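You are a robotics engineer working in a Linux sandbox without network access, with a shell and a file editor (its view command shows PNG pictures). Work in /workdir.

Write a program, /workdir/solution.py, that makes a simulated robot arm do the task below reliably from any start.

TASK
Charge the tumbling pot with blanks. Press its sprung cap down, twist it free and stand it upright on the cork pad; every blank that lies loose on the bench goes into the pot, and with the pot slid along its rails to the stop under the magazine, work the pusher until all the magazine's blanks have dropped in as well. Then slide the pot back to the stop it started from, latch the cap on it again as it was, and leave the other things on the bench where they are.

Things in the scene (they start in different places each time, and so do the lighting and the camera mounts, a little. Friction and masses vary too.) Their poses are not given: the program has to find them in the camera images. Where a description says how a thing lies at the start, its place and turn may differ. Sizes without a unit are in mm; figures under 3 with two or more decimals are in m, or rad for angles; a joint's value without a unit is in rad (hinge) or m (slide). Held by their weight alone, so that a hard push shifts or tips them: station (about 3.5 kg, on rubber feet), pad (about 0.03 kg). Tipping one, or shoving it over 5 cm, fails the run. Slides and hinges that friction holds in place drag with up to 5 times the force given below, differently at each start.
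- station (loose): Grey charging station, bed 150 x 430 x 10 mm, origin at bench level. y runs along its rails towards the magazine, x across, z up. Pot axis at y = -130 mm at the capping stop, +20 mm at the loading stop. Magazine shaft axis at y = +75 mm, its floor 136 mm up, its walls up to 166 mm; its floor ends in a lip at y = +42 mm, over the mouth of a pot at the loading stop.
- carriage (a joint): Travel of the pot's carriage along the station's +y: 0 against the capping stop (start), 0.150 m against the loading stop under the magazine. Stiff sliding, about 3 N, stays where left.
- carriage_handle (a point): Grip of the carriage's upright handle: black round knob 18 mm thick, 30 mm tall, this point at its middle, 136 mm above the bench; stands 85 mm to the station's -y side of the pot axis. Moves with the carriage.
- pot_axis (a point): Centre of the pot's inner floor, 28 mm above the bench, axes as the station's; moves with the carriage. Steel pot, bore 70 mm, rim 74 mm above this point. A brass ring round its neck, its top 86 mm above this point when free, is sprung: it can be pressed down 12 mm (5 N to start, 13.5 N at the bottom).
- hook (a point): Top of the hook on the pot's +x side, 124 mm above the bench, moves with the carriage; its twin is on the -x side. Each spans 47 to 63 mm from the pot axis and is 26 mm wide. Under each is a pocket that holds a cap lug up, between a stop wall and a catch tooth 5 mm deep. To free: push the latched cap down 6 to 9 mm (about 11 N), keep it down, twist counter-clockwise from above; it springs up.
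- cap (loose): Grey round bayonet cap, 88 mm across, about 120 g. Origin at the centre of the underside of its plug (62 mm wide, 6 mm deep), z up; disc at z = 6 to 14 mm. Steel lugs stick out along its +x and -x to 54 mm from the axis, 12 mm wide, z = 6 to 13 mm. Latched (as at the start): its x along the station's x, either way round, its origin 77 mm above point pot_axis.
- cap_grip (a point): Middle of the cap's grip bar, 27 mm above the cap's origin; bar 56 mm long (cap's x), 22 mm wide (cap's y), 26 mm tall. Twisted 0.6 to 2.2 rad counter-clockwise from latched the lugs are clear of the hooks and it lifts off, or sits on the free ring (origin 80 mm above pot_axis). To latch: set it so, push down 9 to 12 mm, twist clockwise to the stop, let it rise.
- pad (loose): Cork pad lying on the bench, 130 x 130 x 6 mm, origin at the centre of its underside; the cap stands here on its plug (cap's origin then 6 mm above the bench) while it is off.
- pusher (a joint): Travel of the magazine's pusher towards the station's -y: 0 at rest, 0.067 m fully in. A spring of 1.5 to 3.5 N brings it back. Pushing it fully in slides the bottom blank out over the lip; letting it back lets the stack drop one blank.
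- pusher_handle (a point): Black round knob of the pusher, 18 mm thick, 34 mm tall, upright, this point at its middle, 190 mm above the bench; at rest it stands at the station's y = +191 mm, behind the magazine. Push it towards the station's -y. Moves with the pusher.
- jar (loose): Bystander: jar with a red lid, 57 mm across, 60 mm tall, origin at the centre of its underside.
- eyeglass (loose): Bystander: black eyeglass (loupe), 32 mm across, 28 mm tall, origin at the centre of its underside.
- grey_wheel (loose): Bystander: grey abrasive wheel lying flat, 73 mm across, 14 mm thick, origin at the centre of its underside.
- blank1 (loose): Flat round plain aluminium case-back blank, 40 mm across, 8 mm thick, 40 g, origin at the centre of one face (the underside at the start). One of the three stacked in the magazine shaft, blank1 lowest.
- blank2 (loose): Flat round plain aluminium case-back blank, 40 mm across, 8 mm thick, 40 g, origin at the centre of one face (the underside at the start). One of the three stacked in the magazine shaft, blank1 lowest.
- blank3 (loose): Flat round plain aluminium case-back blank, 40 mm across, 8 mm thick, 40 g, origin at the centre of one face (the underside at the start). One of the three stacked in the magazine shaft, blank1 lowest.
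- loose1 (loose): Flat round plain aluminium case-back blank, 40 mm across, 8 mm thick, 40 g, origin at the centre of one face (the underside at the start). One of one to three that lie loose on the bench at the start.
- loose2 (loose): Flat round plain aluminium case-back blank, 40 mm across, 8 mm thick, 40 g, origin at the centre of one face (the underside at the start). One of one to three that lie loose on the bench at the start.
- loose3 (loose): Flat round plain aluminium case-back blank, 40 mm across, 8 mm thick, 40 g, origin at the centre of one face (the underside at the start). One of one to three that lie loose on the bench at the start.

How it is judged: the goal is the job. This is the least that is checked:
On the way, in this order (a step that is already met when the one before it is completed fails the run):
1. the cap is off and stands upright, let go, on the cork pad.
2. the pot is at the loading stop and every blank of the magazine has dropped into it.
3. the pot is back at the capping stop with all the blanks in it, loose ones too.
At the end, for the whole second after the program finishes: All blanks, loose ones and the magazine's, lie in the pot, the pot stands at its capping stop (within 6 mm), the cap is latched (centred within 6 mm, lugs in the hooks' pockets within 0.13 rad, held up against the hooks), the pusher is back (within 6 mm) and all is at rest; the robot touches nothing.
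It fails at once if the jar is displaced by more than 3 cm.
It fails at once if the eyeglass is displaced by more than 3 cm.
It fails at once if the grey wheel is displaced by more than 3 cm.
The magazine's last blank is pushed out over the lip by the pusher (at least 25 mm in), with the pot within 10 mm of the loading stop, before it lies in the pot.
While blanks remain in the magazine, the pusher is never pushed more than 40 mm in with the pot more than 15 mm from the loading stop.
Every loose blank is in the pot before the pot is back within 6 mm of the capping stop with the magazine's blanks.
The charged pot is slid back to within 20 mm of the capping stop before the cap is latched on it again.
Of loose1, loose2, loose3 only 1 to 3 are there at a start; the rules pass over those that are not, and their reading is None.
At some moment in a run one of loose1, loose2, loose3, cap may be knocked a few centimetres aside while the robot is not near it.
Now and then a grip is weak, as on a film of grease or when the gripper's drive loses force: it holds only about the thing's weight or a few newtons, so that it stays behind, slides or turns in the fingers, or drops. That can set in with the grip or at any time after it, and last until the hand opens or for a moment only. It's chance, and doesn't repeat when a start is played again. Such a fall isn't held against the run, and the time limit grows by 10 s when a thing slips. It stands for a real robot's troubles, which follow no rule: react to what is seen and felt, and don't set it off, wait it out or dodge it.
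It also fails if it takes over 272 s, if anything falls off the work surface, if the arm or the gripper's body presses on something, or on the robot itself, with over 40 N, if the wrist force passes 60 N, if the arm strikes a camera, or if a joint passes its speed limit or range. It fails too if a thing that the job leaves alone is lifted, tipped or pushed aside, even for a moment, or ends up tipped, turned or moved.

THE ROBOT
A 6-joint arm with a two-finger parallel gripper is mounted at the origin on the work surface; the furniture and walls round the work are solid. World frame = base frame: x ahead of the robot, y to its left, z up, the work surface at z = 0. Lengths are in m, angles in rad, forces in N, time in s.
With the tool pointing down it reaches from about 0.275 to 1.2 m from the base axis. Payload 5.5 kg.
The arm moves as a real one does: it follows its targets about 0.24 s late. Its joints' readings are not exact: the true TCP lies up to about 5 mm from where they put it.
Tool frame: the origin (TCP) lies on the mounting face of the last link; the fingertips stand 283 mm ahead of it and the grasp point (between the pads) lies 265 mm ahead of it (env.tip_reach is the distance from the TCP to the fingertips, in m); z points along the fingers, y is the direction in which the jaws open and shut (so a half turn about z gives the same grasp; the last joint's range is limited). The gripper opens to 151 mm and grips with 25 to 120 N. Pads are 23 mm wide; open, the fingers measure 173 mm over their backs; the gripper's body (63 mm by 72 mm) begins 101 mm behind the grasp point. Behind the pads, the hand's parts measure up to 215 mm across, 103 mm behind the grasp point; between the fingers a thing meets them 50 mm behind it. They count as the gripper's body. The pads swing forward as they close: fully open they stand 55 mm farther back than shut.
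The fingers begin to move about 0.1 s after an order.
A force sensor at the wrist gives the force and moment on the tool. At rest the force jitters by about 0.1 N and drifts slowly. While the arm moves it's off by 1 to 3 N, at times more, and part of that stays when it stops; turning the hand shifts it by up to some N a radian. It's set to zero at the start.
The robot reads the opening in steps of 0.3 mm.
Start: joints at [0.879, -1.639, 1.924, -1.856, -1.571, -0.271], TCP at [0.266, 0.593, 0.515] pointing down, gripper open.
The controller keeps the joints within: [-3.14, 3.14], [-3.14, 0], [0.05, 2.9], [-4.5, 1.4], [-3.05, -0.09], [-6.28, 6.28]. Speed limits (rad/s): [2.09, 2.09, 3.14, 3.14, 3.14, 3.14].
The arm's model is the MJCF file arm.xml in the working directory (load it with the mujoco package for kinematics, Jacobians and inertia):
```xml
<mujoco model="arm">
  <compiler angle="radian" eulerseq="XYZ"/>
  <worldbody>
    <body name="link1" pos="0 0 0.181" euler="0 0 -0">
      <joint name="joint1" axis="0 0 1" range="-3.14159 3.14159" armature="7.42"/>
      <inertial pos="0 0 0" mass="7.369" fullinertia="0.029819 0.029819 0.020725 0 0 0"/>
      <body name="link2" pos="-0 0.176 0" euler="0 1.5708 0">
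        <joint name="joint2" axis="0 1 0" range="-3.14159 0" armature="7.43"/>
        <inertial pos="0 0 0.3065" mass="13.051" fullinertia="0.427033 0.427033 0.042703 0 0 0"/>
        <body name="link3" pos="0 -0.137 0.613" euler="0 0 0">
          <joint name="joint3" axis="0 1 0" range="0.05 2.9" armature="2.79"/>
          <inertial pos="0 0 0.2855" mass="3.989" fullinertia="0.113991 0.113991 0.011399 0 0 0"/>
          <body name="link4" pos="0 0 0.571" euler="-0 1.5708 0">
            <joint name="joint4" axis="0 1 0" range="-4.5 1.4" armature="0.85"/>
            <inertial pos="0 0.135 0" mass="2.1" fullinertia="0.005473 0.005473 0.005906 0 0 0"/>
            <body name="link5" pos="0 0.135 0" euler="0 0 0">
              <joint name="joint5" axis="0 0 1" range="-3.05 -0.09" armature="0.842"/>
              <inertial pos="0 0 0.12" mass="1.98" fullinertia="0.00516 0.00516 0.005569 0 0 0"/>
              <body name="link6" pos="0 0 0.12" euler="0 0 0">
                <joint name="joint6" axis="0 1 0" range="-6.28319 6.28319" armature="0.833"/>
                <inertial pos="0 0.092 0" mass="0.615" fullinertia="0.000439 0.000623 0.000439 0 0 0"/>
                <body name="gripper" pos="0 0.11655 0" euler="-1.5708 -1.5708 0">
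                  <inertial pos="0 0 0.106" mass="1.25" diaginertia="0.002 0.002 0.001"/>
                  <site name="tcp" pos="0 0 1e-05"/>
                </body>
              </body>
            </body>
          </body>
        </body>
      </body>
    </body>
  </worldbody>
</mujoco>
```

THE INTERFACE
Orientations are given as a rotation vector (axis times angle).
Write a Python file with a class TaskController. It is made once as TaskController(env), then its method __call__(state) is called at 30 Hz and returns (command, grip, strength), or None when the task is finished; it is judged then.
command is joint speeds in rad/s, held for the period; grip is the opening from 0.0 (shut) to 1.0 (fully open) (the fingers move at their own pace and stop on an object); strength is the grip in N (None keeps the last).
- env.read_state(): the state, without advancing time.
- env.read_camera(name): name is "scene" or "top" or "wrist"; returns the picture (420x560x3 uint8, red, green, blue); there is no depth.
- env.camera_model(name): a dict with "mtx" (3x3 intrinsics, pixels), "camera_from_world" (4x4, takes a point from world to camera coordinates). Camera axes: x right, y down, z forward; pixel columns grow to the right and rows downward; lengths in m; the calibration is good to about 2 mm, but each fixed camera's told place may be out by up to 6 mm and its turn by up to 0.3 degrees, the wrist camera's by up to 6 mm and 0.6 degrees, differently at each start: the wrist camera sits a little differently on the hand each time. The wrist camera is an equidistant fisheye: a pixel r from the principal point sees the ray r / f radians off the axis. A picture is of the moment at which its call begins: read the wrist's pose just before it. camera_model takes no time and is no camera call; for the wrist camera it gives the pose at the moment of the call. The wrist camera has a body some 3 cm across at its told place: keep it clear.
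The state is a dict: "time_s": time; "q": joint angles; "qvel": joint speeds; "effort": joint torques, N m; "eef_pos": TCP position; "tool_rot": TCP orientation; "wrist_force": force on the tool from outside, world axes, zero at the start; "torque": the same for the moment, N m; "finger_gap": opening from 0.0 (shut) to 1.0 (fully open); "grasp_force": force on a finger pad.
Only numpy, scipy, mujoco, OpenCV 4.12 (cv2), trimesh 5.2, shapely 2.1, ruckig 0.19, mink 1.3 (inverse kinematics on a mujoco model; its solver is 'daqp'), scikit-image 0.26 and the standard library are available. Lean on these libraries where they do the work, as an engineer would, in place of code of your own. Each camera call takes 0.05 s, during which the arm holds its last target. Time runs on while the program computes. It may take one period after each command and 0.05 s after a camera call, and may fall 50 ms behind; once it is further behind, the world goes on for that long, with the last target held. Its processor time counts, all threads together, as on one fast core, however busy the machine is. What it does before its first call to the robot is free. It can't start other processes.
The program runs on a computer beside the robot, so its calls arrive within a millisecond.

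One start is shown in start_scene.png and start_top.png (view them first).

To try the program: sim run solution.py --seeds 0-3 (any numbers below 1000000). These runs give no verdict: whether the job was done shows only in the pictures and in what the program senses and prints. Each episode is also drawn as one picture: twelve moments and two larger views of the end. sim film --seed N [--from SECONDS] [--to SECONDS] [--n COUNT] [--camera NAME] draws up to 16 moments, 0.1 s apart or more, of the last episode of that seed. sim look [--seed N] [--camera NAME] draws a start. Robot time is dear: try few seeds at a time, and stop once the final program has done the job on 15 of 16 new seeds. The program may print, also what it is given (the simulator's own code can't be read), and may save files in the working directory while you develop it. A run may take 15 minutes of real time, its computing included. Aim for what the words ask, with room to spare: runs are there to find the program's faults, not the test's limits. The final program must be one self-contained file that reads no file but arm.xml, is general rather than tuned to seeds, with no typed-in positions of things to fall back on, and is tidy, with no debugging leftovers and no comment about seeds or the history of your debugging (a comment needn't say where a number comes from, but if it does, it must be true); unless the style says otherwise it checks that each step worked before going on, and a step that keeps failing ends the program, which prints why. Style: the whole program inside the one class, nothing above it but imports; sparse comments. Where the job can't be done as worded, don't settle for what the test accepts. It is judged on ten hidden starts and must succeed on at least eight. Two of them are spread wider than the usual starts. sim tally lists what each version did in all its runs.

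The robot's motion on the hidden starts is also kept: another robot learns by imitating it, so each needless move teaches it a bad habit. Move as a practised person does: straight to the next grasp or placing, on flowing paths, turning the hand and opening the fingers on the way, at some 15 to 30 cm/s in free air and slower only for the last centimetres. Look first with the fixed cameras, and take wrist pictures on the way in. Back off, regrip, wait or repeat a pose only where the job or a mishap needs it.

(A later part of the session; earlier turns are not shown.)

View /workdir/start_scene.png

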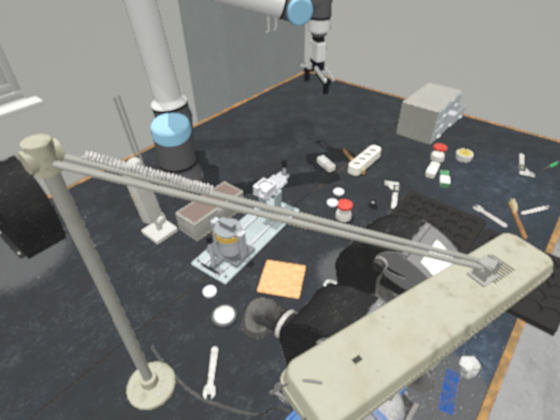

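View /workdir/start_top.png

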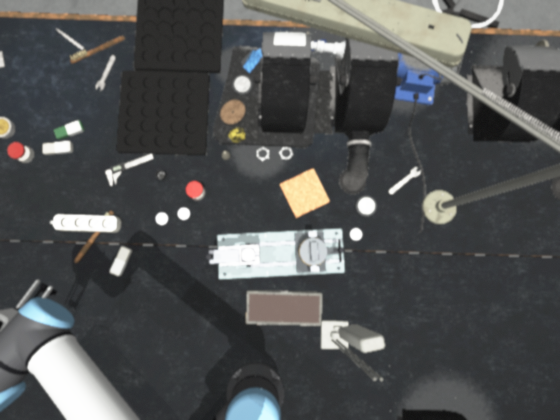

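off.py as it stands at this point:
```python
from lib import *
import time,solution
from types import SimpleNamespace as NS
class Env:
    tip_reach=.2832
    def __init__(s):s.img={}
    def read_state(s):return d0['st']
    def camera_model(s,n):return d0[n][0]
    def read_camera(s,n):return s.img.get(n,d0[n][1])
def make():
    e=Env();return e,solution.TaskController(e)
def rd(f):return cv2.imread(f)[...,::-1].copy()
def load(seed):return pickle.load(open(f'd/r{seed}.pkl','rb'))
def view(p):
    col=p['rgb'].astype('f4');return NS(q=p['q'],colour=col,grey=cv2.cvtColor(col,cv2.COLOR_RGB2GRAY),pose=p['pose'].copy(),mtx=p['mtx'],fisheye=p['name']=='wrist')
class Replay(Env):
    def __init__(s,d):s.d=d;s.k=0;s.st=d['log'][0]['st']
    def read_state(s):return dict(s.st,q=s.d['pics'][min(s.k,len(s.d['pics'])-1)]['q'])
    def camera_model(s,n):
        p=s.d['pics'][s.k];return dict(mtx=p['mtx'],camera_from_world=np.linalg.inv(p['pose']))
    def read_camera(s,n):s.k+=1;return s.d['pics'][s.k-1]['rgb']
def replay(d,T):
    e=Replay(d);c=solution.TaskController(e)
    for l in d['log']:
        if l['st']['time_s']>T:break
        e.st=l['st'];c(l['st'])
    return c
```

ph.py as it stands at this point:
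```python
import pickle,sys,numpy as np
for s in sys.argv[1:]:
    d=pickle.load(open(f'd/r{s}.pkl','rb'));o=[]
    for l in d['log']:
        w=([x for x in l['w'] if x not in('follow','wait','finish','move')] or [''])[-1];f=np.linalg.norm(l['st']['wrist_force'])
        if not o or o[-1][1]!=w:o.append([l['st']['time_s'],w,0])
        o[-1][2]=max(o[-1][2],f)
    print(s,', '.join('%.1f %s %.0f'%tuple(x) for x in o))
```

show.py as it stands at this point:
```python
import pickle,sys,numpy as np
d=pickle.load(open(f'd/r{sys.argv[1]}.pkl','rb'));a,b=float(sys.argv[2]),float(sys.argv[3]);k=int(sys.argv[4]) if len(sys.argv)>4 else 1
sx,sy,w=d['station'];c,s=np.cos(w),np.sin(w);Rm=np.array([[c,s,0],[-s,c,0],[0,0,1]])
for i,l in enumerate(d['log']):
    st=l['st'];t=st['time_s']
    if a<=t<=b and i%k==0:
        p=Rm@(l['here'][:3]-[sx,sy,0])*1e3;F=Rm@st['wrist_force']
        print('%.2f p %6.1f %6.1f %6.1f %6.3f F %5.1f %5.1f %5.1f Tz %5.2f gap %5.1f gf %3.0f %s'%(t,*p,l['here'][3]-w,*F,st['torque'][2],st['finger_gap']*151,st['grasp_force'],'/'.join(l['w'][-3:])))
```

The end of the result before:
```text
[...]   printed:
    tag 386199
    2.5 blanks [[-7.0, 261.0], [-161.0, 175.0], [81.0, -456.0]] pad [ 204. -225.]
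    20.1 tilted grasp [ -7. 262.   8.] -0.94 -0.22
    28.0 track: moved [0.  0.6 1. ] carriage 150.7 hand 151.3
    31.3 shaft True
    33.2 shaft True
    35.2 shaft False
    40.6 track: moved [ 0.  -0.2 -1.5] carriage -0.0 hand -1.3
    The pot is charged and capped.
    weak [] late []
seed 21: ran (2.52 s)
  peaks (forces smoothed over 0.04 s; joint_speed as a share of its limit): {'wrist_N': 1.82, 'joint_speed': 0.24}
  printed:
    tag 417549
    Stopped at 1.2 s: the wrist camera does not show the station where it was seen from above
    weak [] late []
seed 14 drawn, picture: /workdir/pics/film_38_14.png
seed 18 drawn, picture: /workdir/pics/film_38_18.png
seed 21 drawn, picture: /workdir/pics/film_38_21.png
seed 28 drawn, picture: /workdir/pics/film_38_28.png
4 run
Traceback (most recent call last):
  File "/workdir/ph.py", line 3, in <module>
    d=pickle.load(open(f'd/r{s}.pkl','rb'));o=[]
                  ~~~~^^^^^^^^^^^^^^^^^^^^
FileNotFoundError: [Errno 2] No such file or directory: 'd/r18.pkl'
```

```bash
cd /workdir; sim film --seed 18 --from 9.5 --to 11.3 --n 8 --camera wrist; cat > pv.py <<'E'
from off import *
import sys
e,c=make();ims=[]
for a in sys.argv[1:]:
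    s,r=a.split(':');d=load(s)
    for i in eval('np.r_['+r.replace('-',':')+']'):
        if i>=len(d['pics']):break
        p=d['pics'][i];im=p['rgb'][...,::-1].copy();cv2.putText(im,f"{s}:{i} {p['t']:.1f} {p['by']}",(0,14),0,.5,(0,255,255))
        if p['station'] is not None:
            c.station=p['station'];v=view(p)
            for u in c.project(v,c.apply(c.frame(c.station),c.bed_outline(np.array([0,0,1.]))[0])):cv2.circle(im,tuple(u.round().astype(int).tolist()),1,(0,0,255),-1)
        ims.append(im)
n=len(ims);ims+=[ims[0]*0]*2;cv2.imwrite('m.png',np.vstack([np.hstack(ims[i:i+3]) for i in range(0,n,3)]))
E
python pv.py 21:1-3 14:2-12; python ph.py 14 28
```

View /workdir/m.png

View /workdir/pics/film_38_18.png

```text
picture: /workdir/pics/part_0_18.png
14 0.0 find_things 4, 2.6 grip 6, 4.0 twist_cap 11, 5.6 carry_cap 11, 7.7 release 2, 7.9 approach 4, 10.1 grip 27, 11.1 load_blank 5, 13.5 release 1, 13.7 approach 3, 15.6 search 3, 21.1  1
28 0.0 find_things 3, 2.5 grip 6, 4.0 twist_cap 11, 5.5 carry_cap 11, 7.6 release 2, 7.8 approach 3, 9.4 grip 29, 10.4 load_blank 6, 12.6 release 1, 12.7 approach 4, 14.5 grip 32, 15.5 load_blank 7, 17.6 release 1, 17.8 approach 4, 20.1 grip 23, 21.0 load_blank 6, 23.9 release 1, 24.1 grip 16, 26.1 drag_handle 26, 27.9 slide_carriage 18, 28.0 grip 14, 30.3 empty_magazine 8, 36.2 release 5, 36.4 grip 19, 38.7 drag_handle 28, 40.4 slide_carriage 19, 40.6 approach 5, 42.0 grip 40, 43.0 carry_cap 28, 45.1 twist_cap 14, 47.1 let_cap_rise 12, 47.8 release 10, 48.0  2
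```

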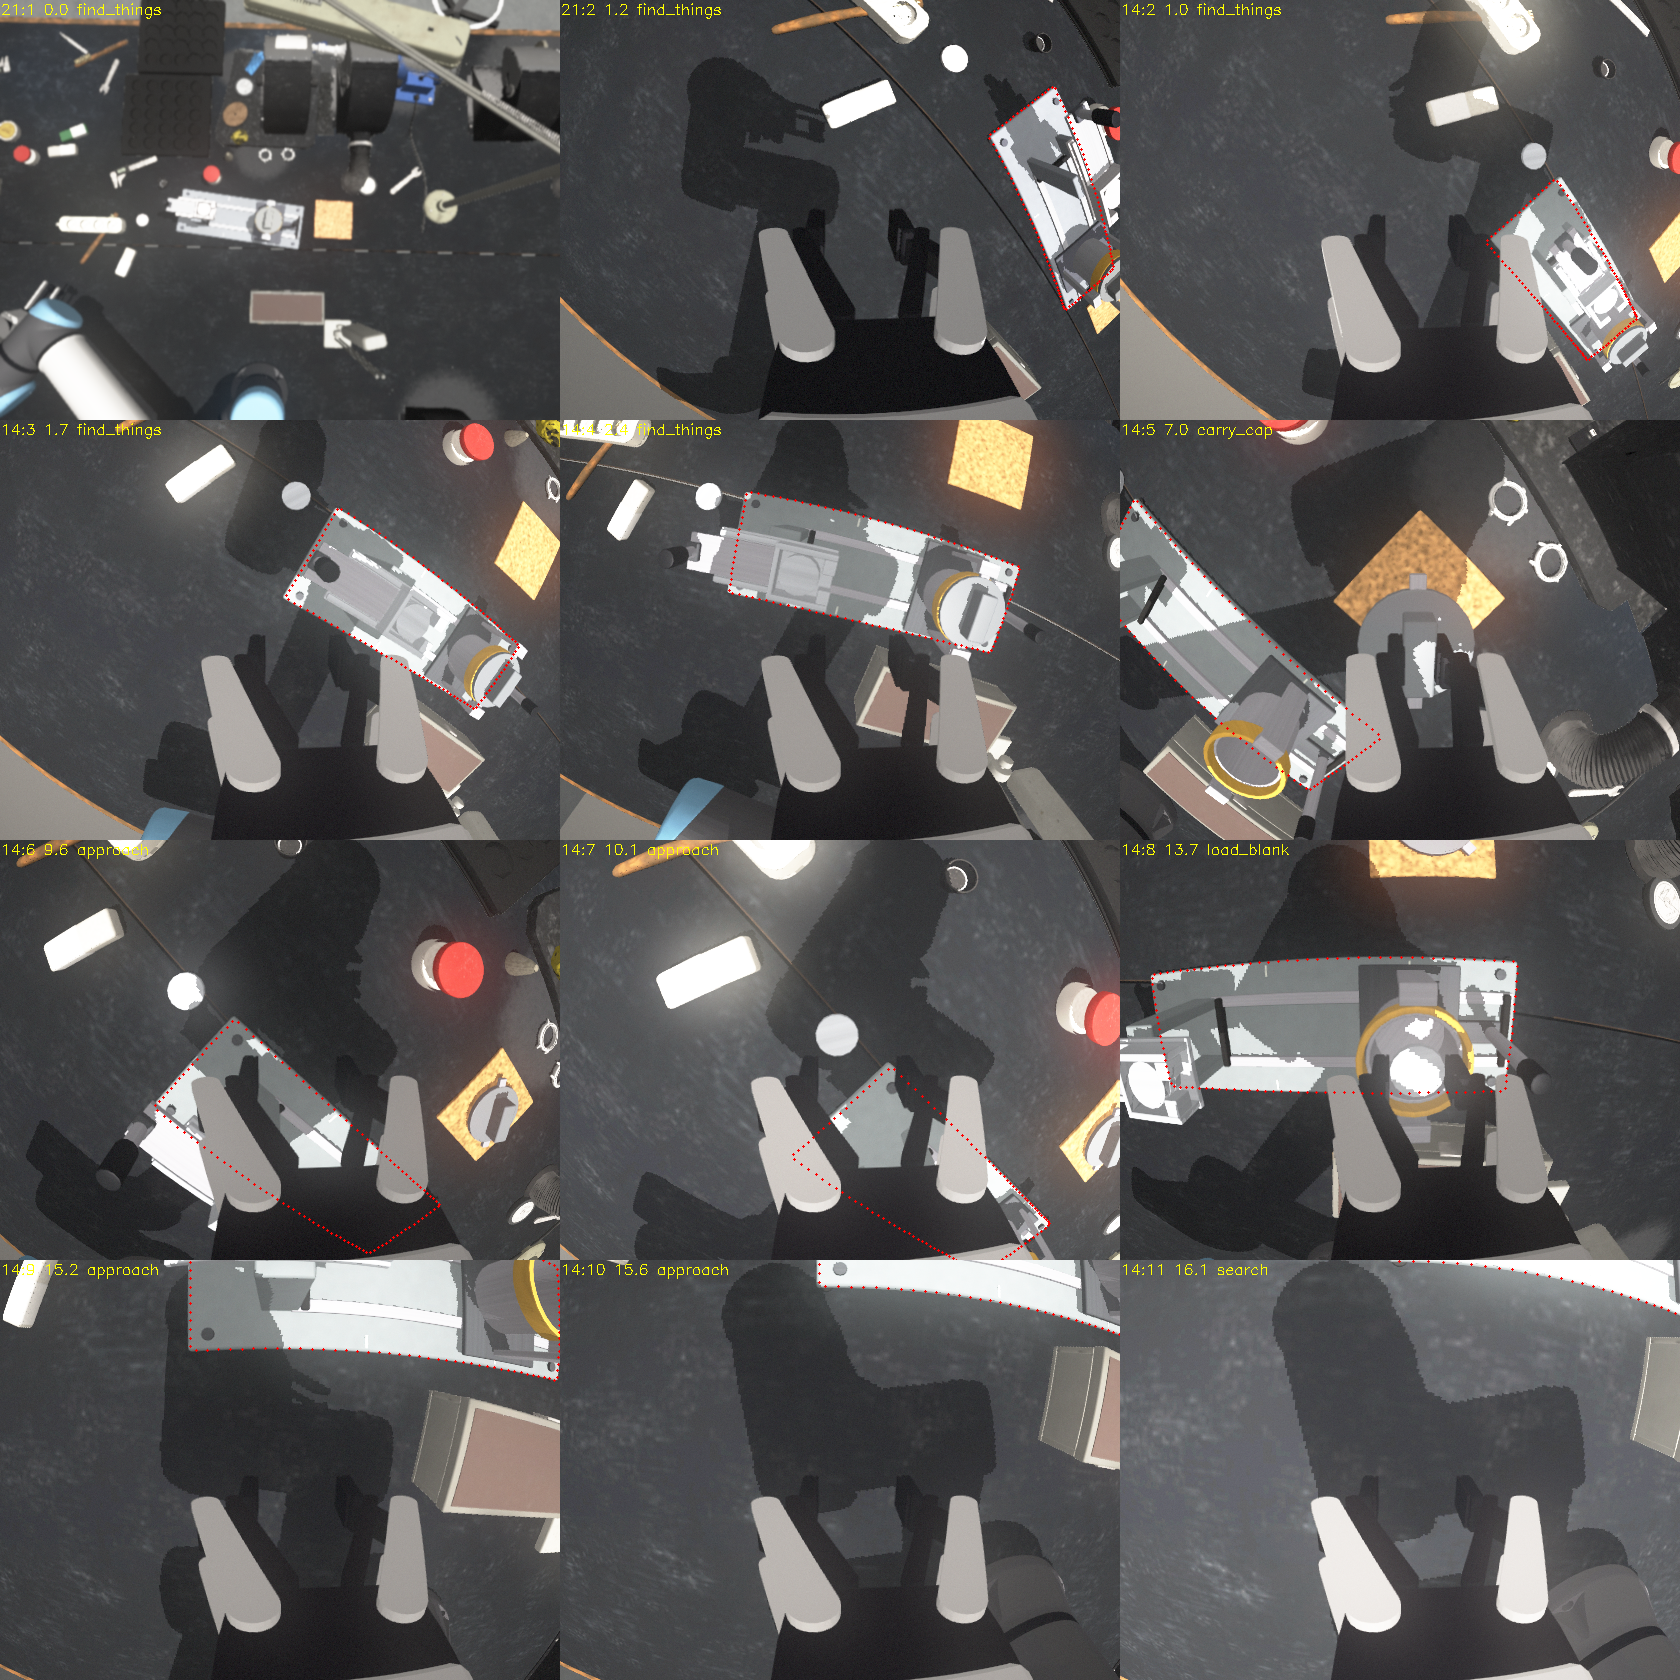

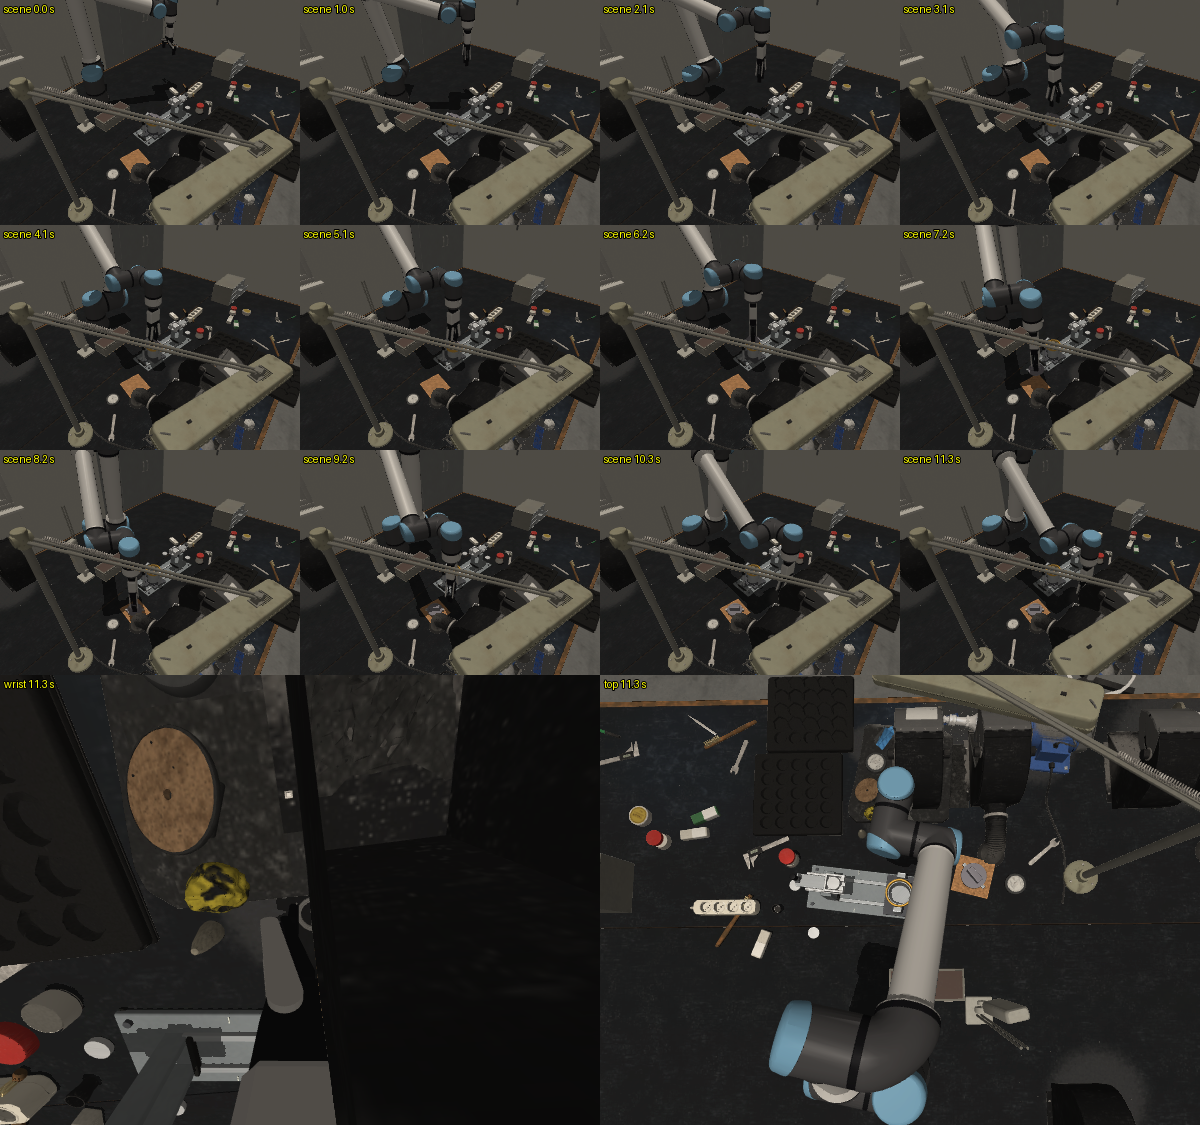

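```bash
cd /workdir; python show.py 28 42.5 43.3 2|cut -c1-90; python show.py 28 45 48.1 4|cut -c1-90; cat > t5.py <<'E'
from off import *
import sys
e,c=make();ims=[]
for s in sys.argv[1:]:
    d=load(s)
    for p in d['pics']:
        if p['by'] in('approach','reach_cap') and p['t']>25 and p['carriage']==0 and p['t']>d['log'][-1]['st']['time_s']-16:
            c.station=p['station'];v=view(p);near=np.r_[d['pad'],.006,c.station[2]+.8,0];t=time.time();r=c.find_cap(v,near,.11);print(s,None if r is None else (r-near)*1e3,round(time.time()-t,3))
            im=p['rgb'][...,::-1].copy()
            if r is not None:
                for u in c.project(v,c.apply(c.frame(r[[0,1,3]]),np.concatenate(c.cap_outline(),1)[0])+[0,0,r[2]]):im[min(419,max(0,int(round(u[1])))),min(559,max(0,int(round(u[0]))))]=(0,0,255)
            ims.append(im[20:300,120:520])
n=len(ims);ims+=[ims[0]*0]*3;cv2.imwrite('m.png',np.vstack([np.hstack(ims[i:i+4]) for i in range(0,n,4)]))
E
python t5.py 2 3 4 5 28
python - <<'E'
from off import *
e,c=make();ims=[]
log,pics=pickle.load(open('d/p1.pkl','rb'))
d=load(2);V=[view(p) for p in d['pics'] if p['by']=='carry_cap'][:1]+[view(p) for p in load(14)['pics'] if p['by']=='carry_cap']+[view(p) for p in load(3)['pics'] if p['by']=='carry_cap'][:1]
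V.append(c.shoot('top'));v=c.shoot('scene');V.append(v)
for v in V:
    im=(255*(v.colour/255)**.5).astype('u1')[...,::-1].copy()
    for x,col in((.82,(0,0,255)),(.86,(0,255,0))):
        for y in(-.12,.0,-.22,-.38):
            for u in c.project(v,np.array([(x,y,z) for z in np.arange(0,.31,.02)])):cv2.circle(im,tuple(u.round().astype(int).tolist()),1,col,-1)
    ims.append(im)
ims.append(ims[0]*0);cv2.imwrite('m2.png',np.vstack([np.hstack(ims[:3]),np.hstack(ims[3:6])]))
E
```

View /workdir/m.png

View /workdir/m2.png

```text
42.50 p  203.5 -226.1   26.0  0.786 F  -0.4  -0.7  -0.3 Tz -0.01 gap  45.9 gf   0 grip/gri
42.57 p  203.2 -226.0   22.1  0.783 F  -0.6  -0.5  -0.7 Tz -0.01 gap  45.9 gf   0 grip/gri
42.63 p  203.0 -226.0   19.5  0.781 F  -0.2  -0.4  -0.6 Tz -0.01 gap  45.9 gf   0 grip/gri
42.70 p  202.9 -226.0   17.9  0.781 F  -0.0  -0.6  -0.2 Tz -0.02 gap  45.9 gf   0 take_cap
42.77 p  202.9 -226.0   16.9  0.780 F  -0.2  -0.6  -0.2 Tz -0.01 gap  45.9 gf   0 take_cap
42.83 p  203.3 -226.1   17.1  0.780 F -15.4   5.3  36.3 Tz  0.08 gap  37.5 gf  18 take_cap
42.90 p  204.4 -226.1   18.1  0.781 F   1.5  -5.1  36.3 Tz  0.05 gap  27.0 gf  22 take_cap
42.97 p  205.1 -226.5   18.8  0.780 F  -3.9   0.6  30.3 Tz -0.02 gap  20.7 gf  41 take_cap
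43.03 p  205.1 -226.5   18.8  0.780 F  -3.0   0.4  27.9 Tz -0.02 gap  20.7 gf  41 recap/ca
43.10 p  205.1 -226.5   18.8  0.780 F  -2.0   0.2  26.2 Tz -0.02 gap  20.7 gf  40 recap/ca
43.17 p  205.0 -226.5   19.0  0.780 F   3.9  -0.8  14.3 Tz -0.03 gap  20.3 gf  40 recap/ca
43.23 p  204.0 -226.3   19.5  0.780 F  -0.3  -0.9  -3.1 Tz -0.01 gap  20.3 gf  40 recap/ca
43.30 p  202.6 -226.0   22.6  0.780 F  -1.4  -0.0  -3.4 Tz -0.01 gap  20.3 gf  40 recap/ca
45.02 p   -0.6 -129.8  126.1  0.800 F   0.4  -0.0  -2.0 Tz  0.00 gap  20.3 gf  40 recap/ca
45.15 p   -0.3 -129.9  123.2  0.800 F  -0.4  -0.4  -1.4 Tz -0.01 gap  20.3 gf  40 twist_ca
45.28 p   -0.1 -130.0  122.7  0.800 F  -0.9  -0.4   2.4 Tz  0.00 gap  20.3 gf  40 twist_ca
45.42 p    0.2 -130.0  121.7  0.800 F  -1.5   0.0   4.3 Tz -0.00 gap  20.3 gf  41 twist_ca
45.55 p    0.3 -130.0  118.9  0.800 F  -1.3  -0.5   6.1 Tz -0.01 gap  20.3 gf  41 twist_ca
45.68 p    0.3 -130.0  115.8  0.800 F  -2.5  -0.0   7.5 Tz -0.00 gap  20.3 gf  41 twist_ca
45.82 p    0.5 -130.0  113.6  0.800 F  -3.0  -0.2  11.7 Tz -0.00 gap  20.3 gf  42 twist_ca
45.95 p    0.7 -130.1  112.9  0.800 F  -3.0  -0.0  13.6 Tz  0.00 gap  20.3 gf  42 twist_ca
46.08 p    0.9 -130.1  112.9  0.787 F  -1.5   0.2  13.1 Tz  0.11 gap  20.3 gf  42 twist_ca
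46.22 p    1.1 -130.1  113.1  0.712 F  -0.1  -0.5  12.1 Tz  0.10 gap  20.3 gf  42 twist_ca
46.35 p    1.1 -130.2  113.1  0.582 F  -0.1  -0.8  12.6 Tz  0.11 gap  20.3 gf  42 twist_ca
46.48 p    1.2 -130.2  113.1  0.439 F  -0.1  -0.4  11.3 Tz  0.10 gap  20.3 gf  42 twist_ca
46.62 p    1.1 -130.2  113.1  0.296 F  -0.2  -1.2  12.5 Tz  0.10 gap  20.3 gf  42 twist_ca
46.75 p    1.2 -130.2  113.1  0.163 F   0.6  -1.3  11.8 Tz  0.10 gap  20.3 gf  42 twist_ca
46.88 p    1.2 -130.2  113.1  0.063 F  -0.5  -1.4  12.4 Tz  0.09 gap  20.3 gf  42 twist_ca
47.02 p    1.1 -130.2  113.1  0.008 F  -0.1  -0.8  12.4 Tz  0.10 gap  20.3 gf  42 twist_ca
47.15 p    1.1 -130.2  113.1 -0.015 F  -0.6  -0.6  12.4 Tz  0.10 gap  20.3 gf  42 let_cap_
47.28 p    1.1 -130.2  113.1 -0.021 F  -0.2  -0.9  12.0 Tz  0.10 gap  20.3 gf  42 let_cap_
47.42 p    1.0 -130.2  113.9 -0.021 F   1.2  -1.4   9.1 Tz  0.07 gap  20.3 gf  41 let_cap_
47.55 p    1.0 -130.2  116.4 -0.020 F   1.7  -1.1   7.2 Tz  0.01 gap  20.3 gf  41 let_cap_
47.68 p    0.8 -130.2  119.1 -0.020 F   1.5  -0.7   5.5 Tz -0.01 gap  20.3 gf  41 let_cap_
47.82 p    0.1 -130.0  119.9 -0.020 F   3.7  -1.0  -8.9 Tz -0.02 gap  20.3 gf  40 let_cap_
47.95 p    0.2 -130.0  119.6 -0.020 F  -0.4  -0.7  -1.1 Tz -0.02 gap  24.2 gf   0 let_cap_
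48.08 p    0.6 -130.1  119.9 -0.020 F  -0.4  -0.4   0.1 Tz -0.01 gap  44.9 gf   0 move/fol
2 [  0.17   0.55  -4.06 -20.14   0.  ] 0.023
2 [-0.48 -0.44 -3.04 20.14  0.  ] 0.025
3 [-22.6   74.75  -8.13 -40.28   0.  ] 0.026
3 [-22.57  74.38  -0.96   0.     0.  ] 0.02
4 [-0.09 -0.53 -4.19  0.    0.  ] 0.02
4 [ -0.81  -0.34  -3.81 -20.14   0.  ] 0.02
5 [ 0.06 -1.53 -4.11 20.14  0.  ] 0.02
5 [-0.59 -0.44 -2.99  0.    0.  ] 0.021
28 [ 0.42 -1.18 -5.2  20.14  0.  ] 0.021
28 [ -0.83  -0.75  -4.24 -20.14   0.  ] 0.02
```

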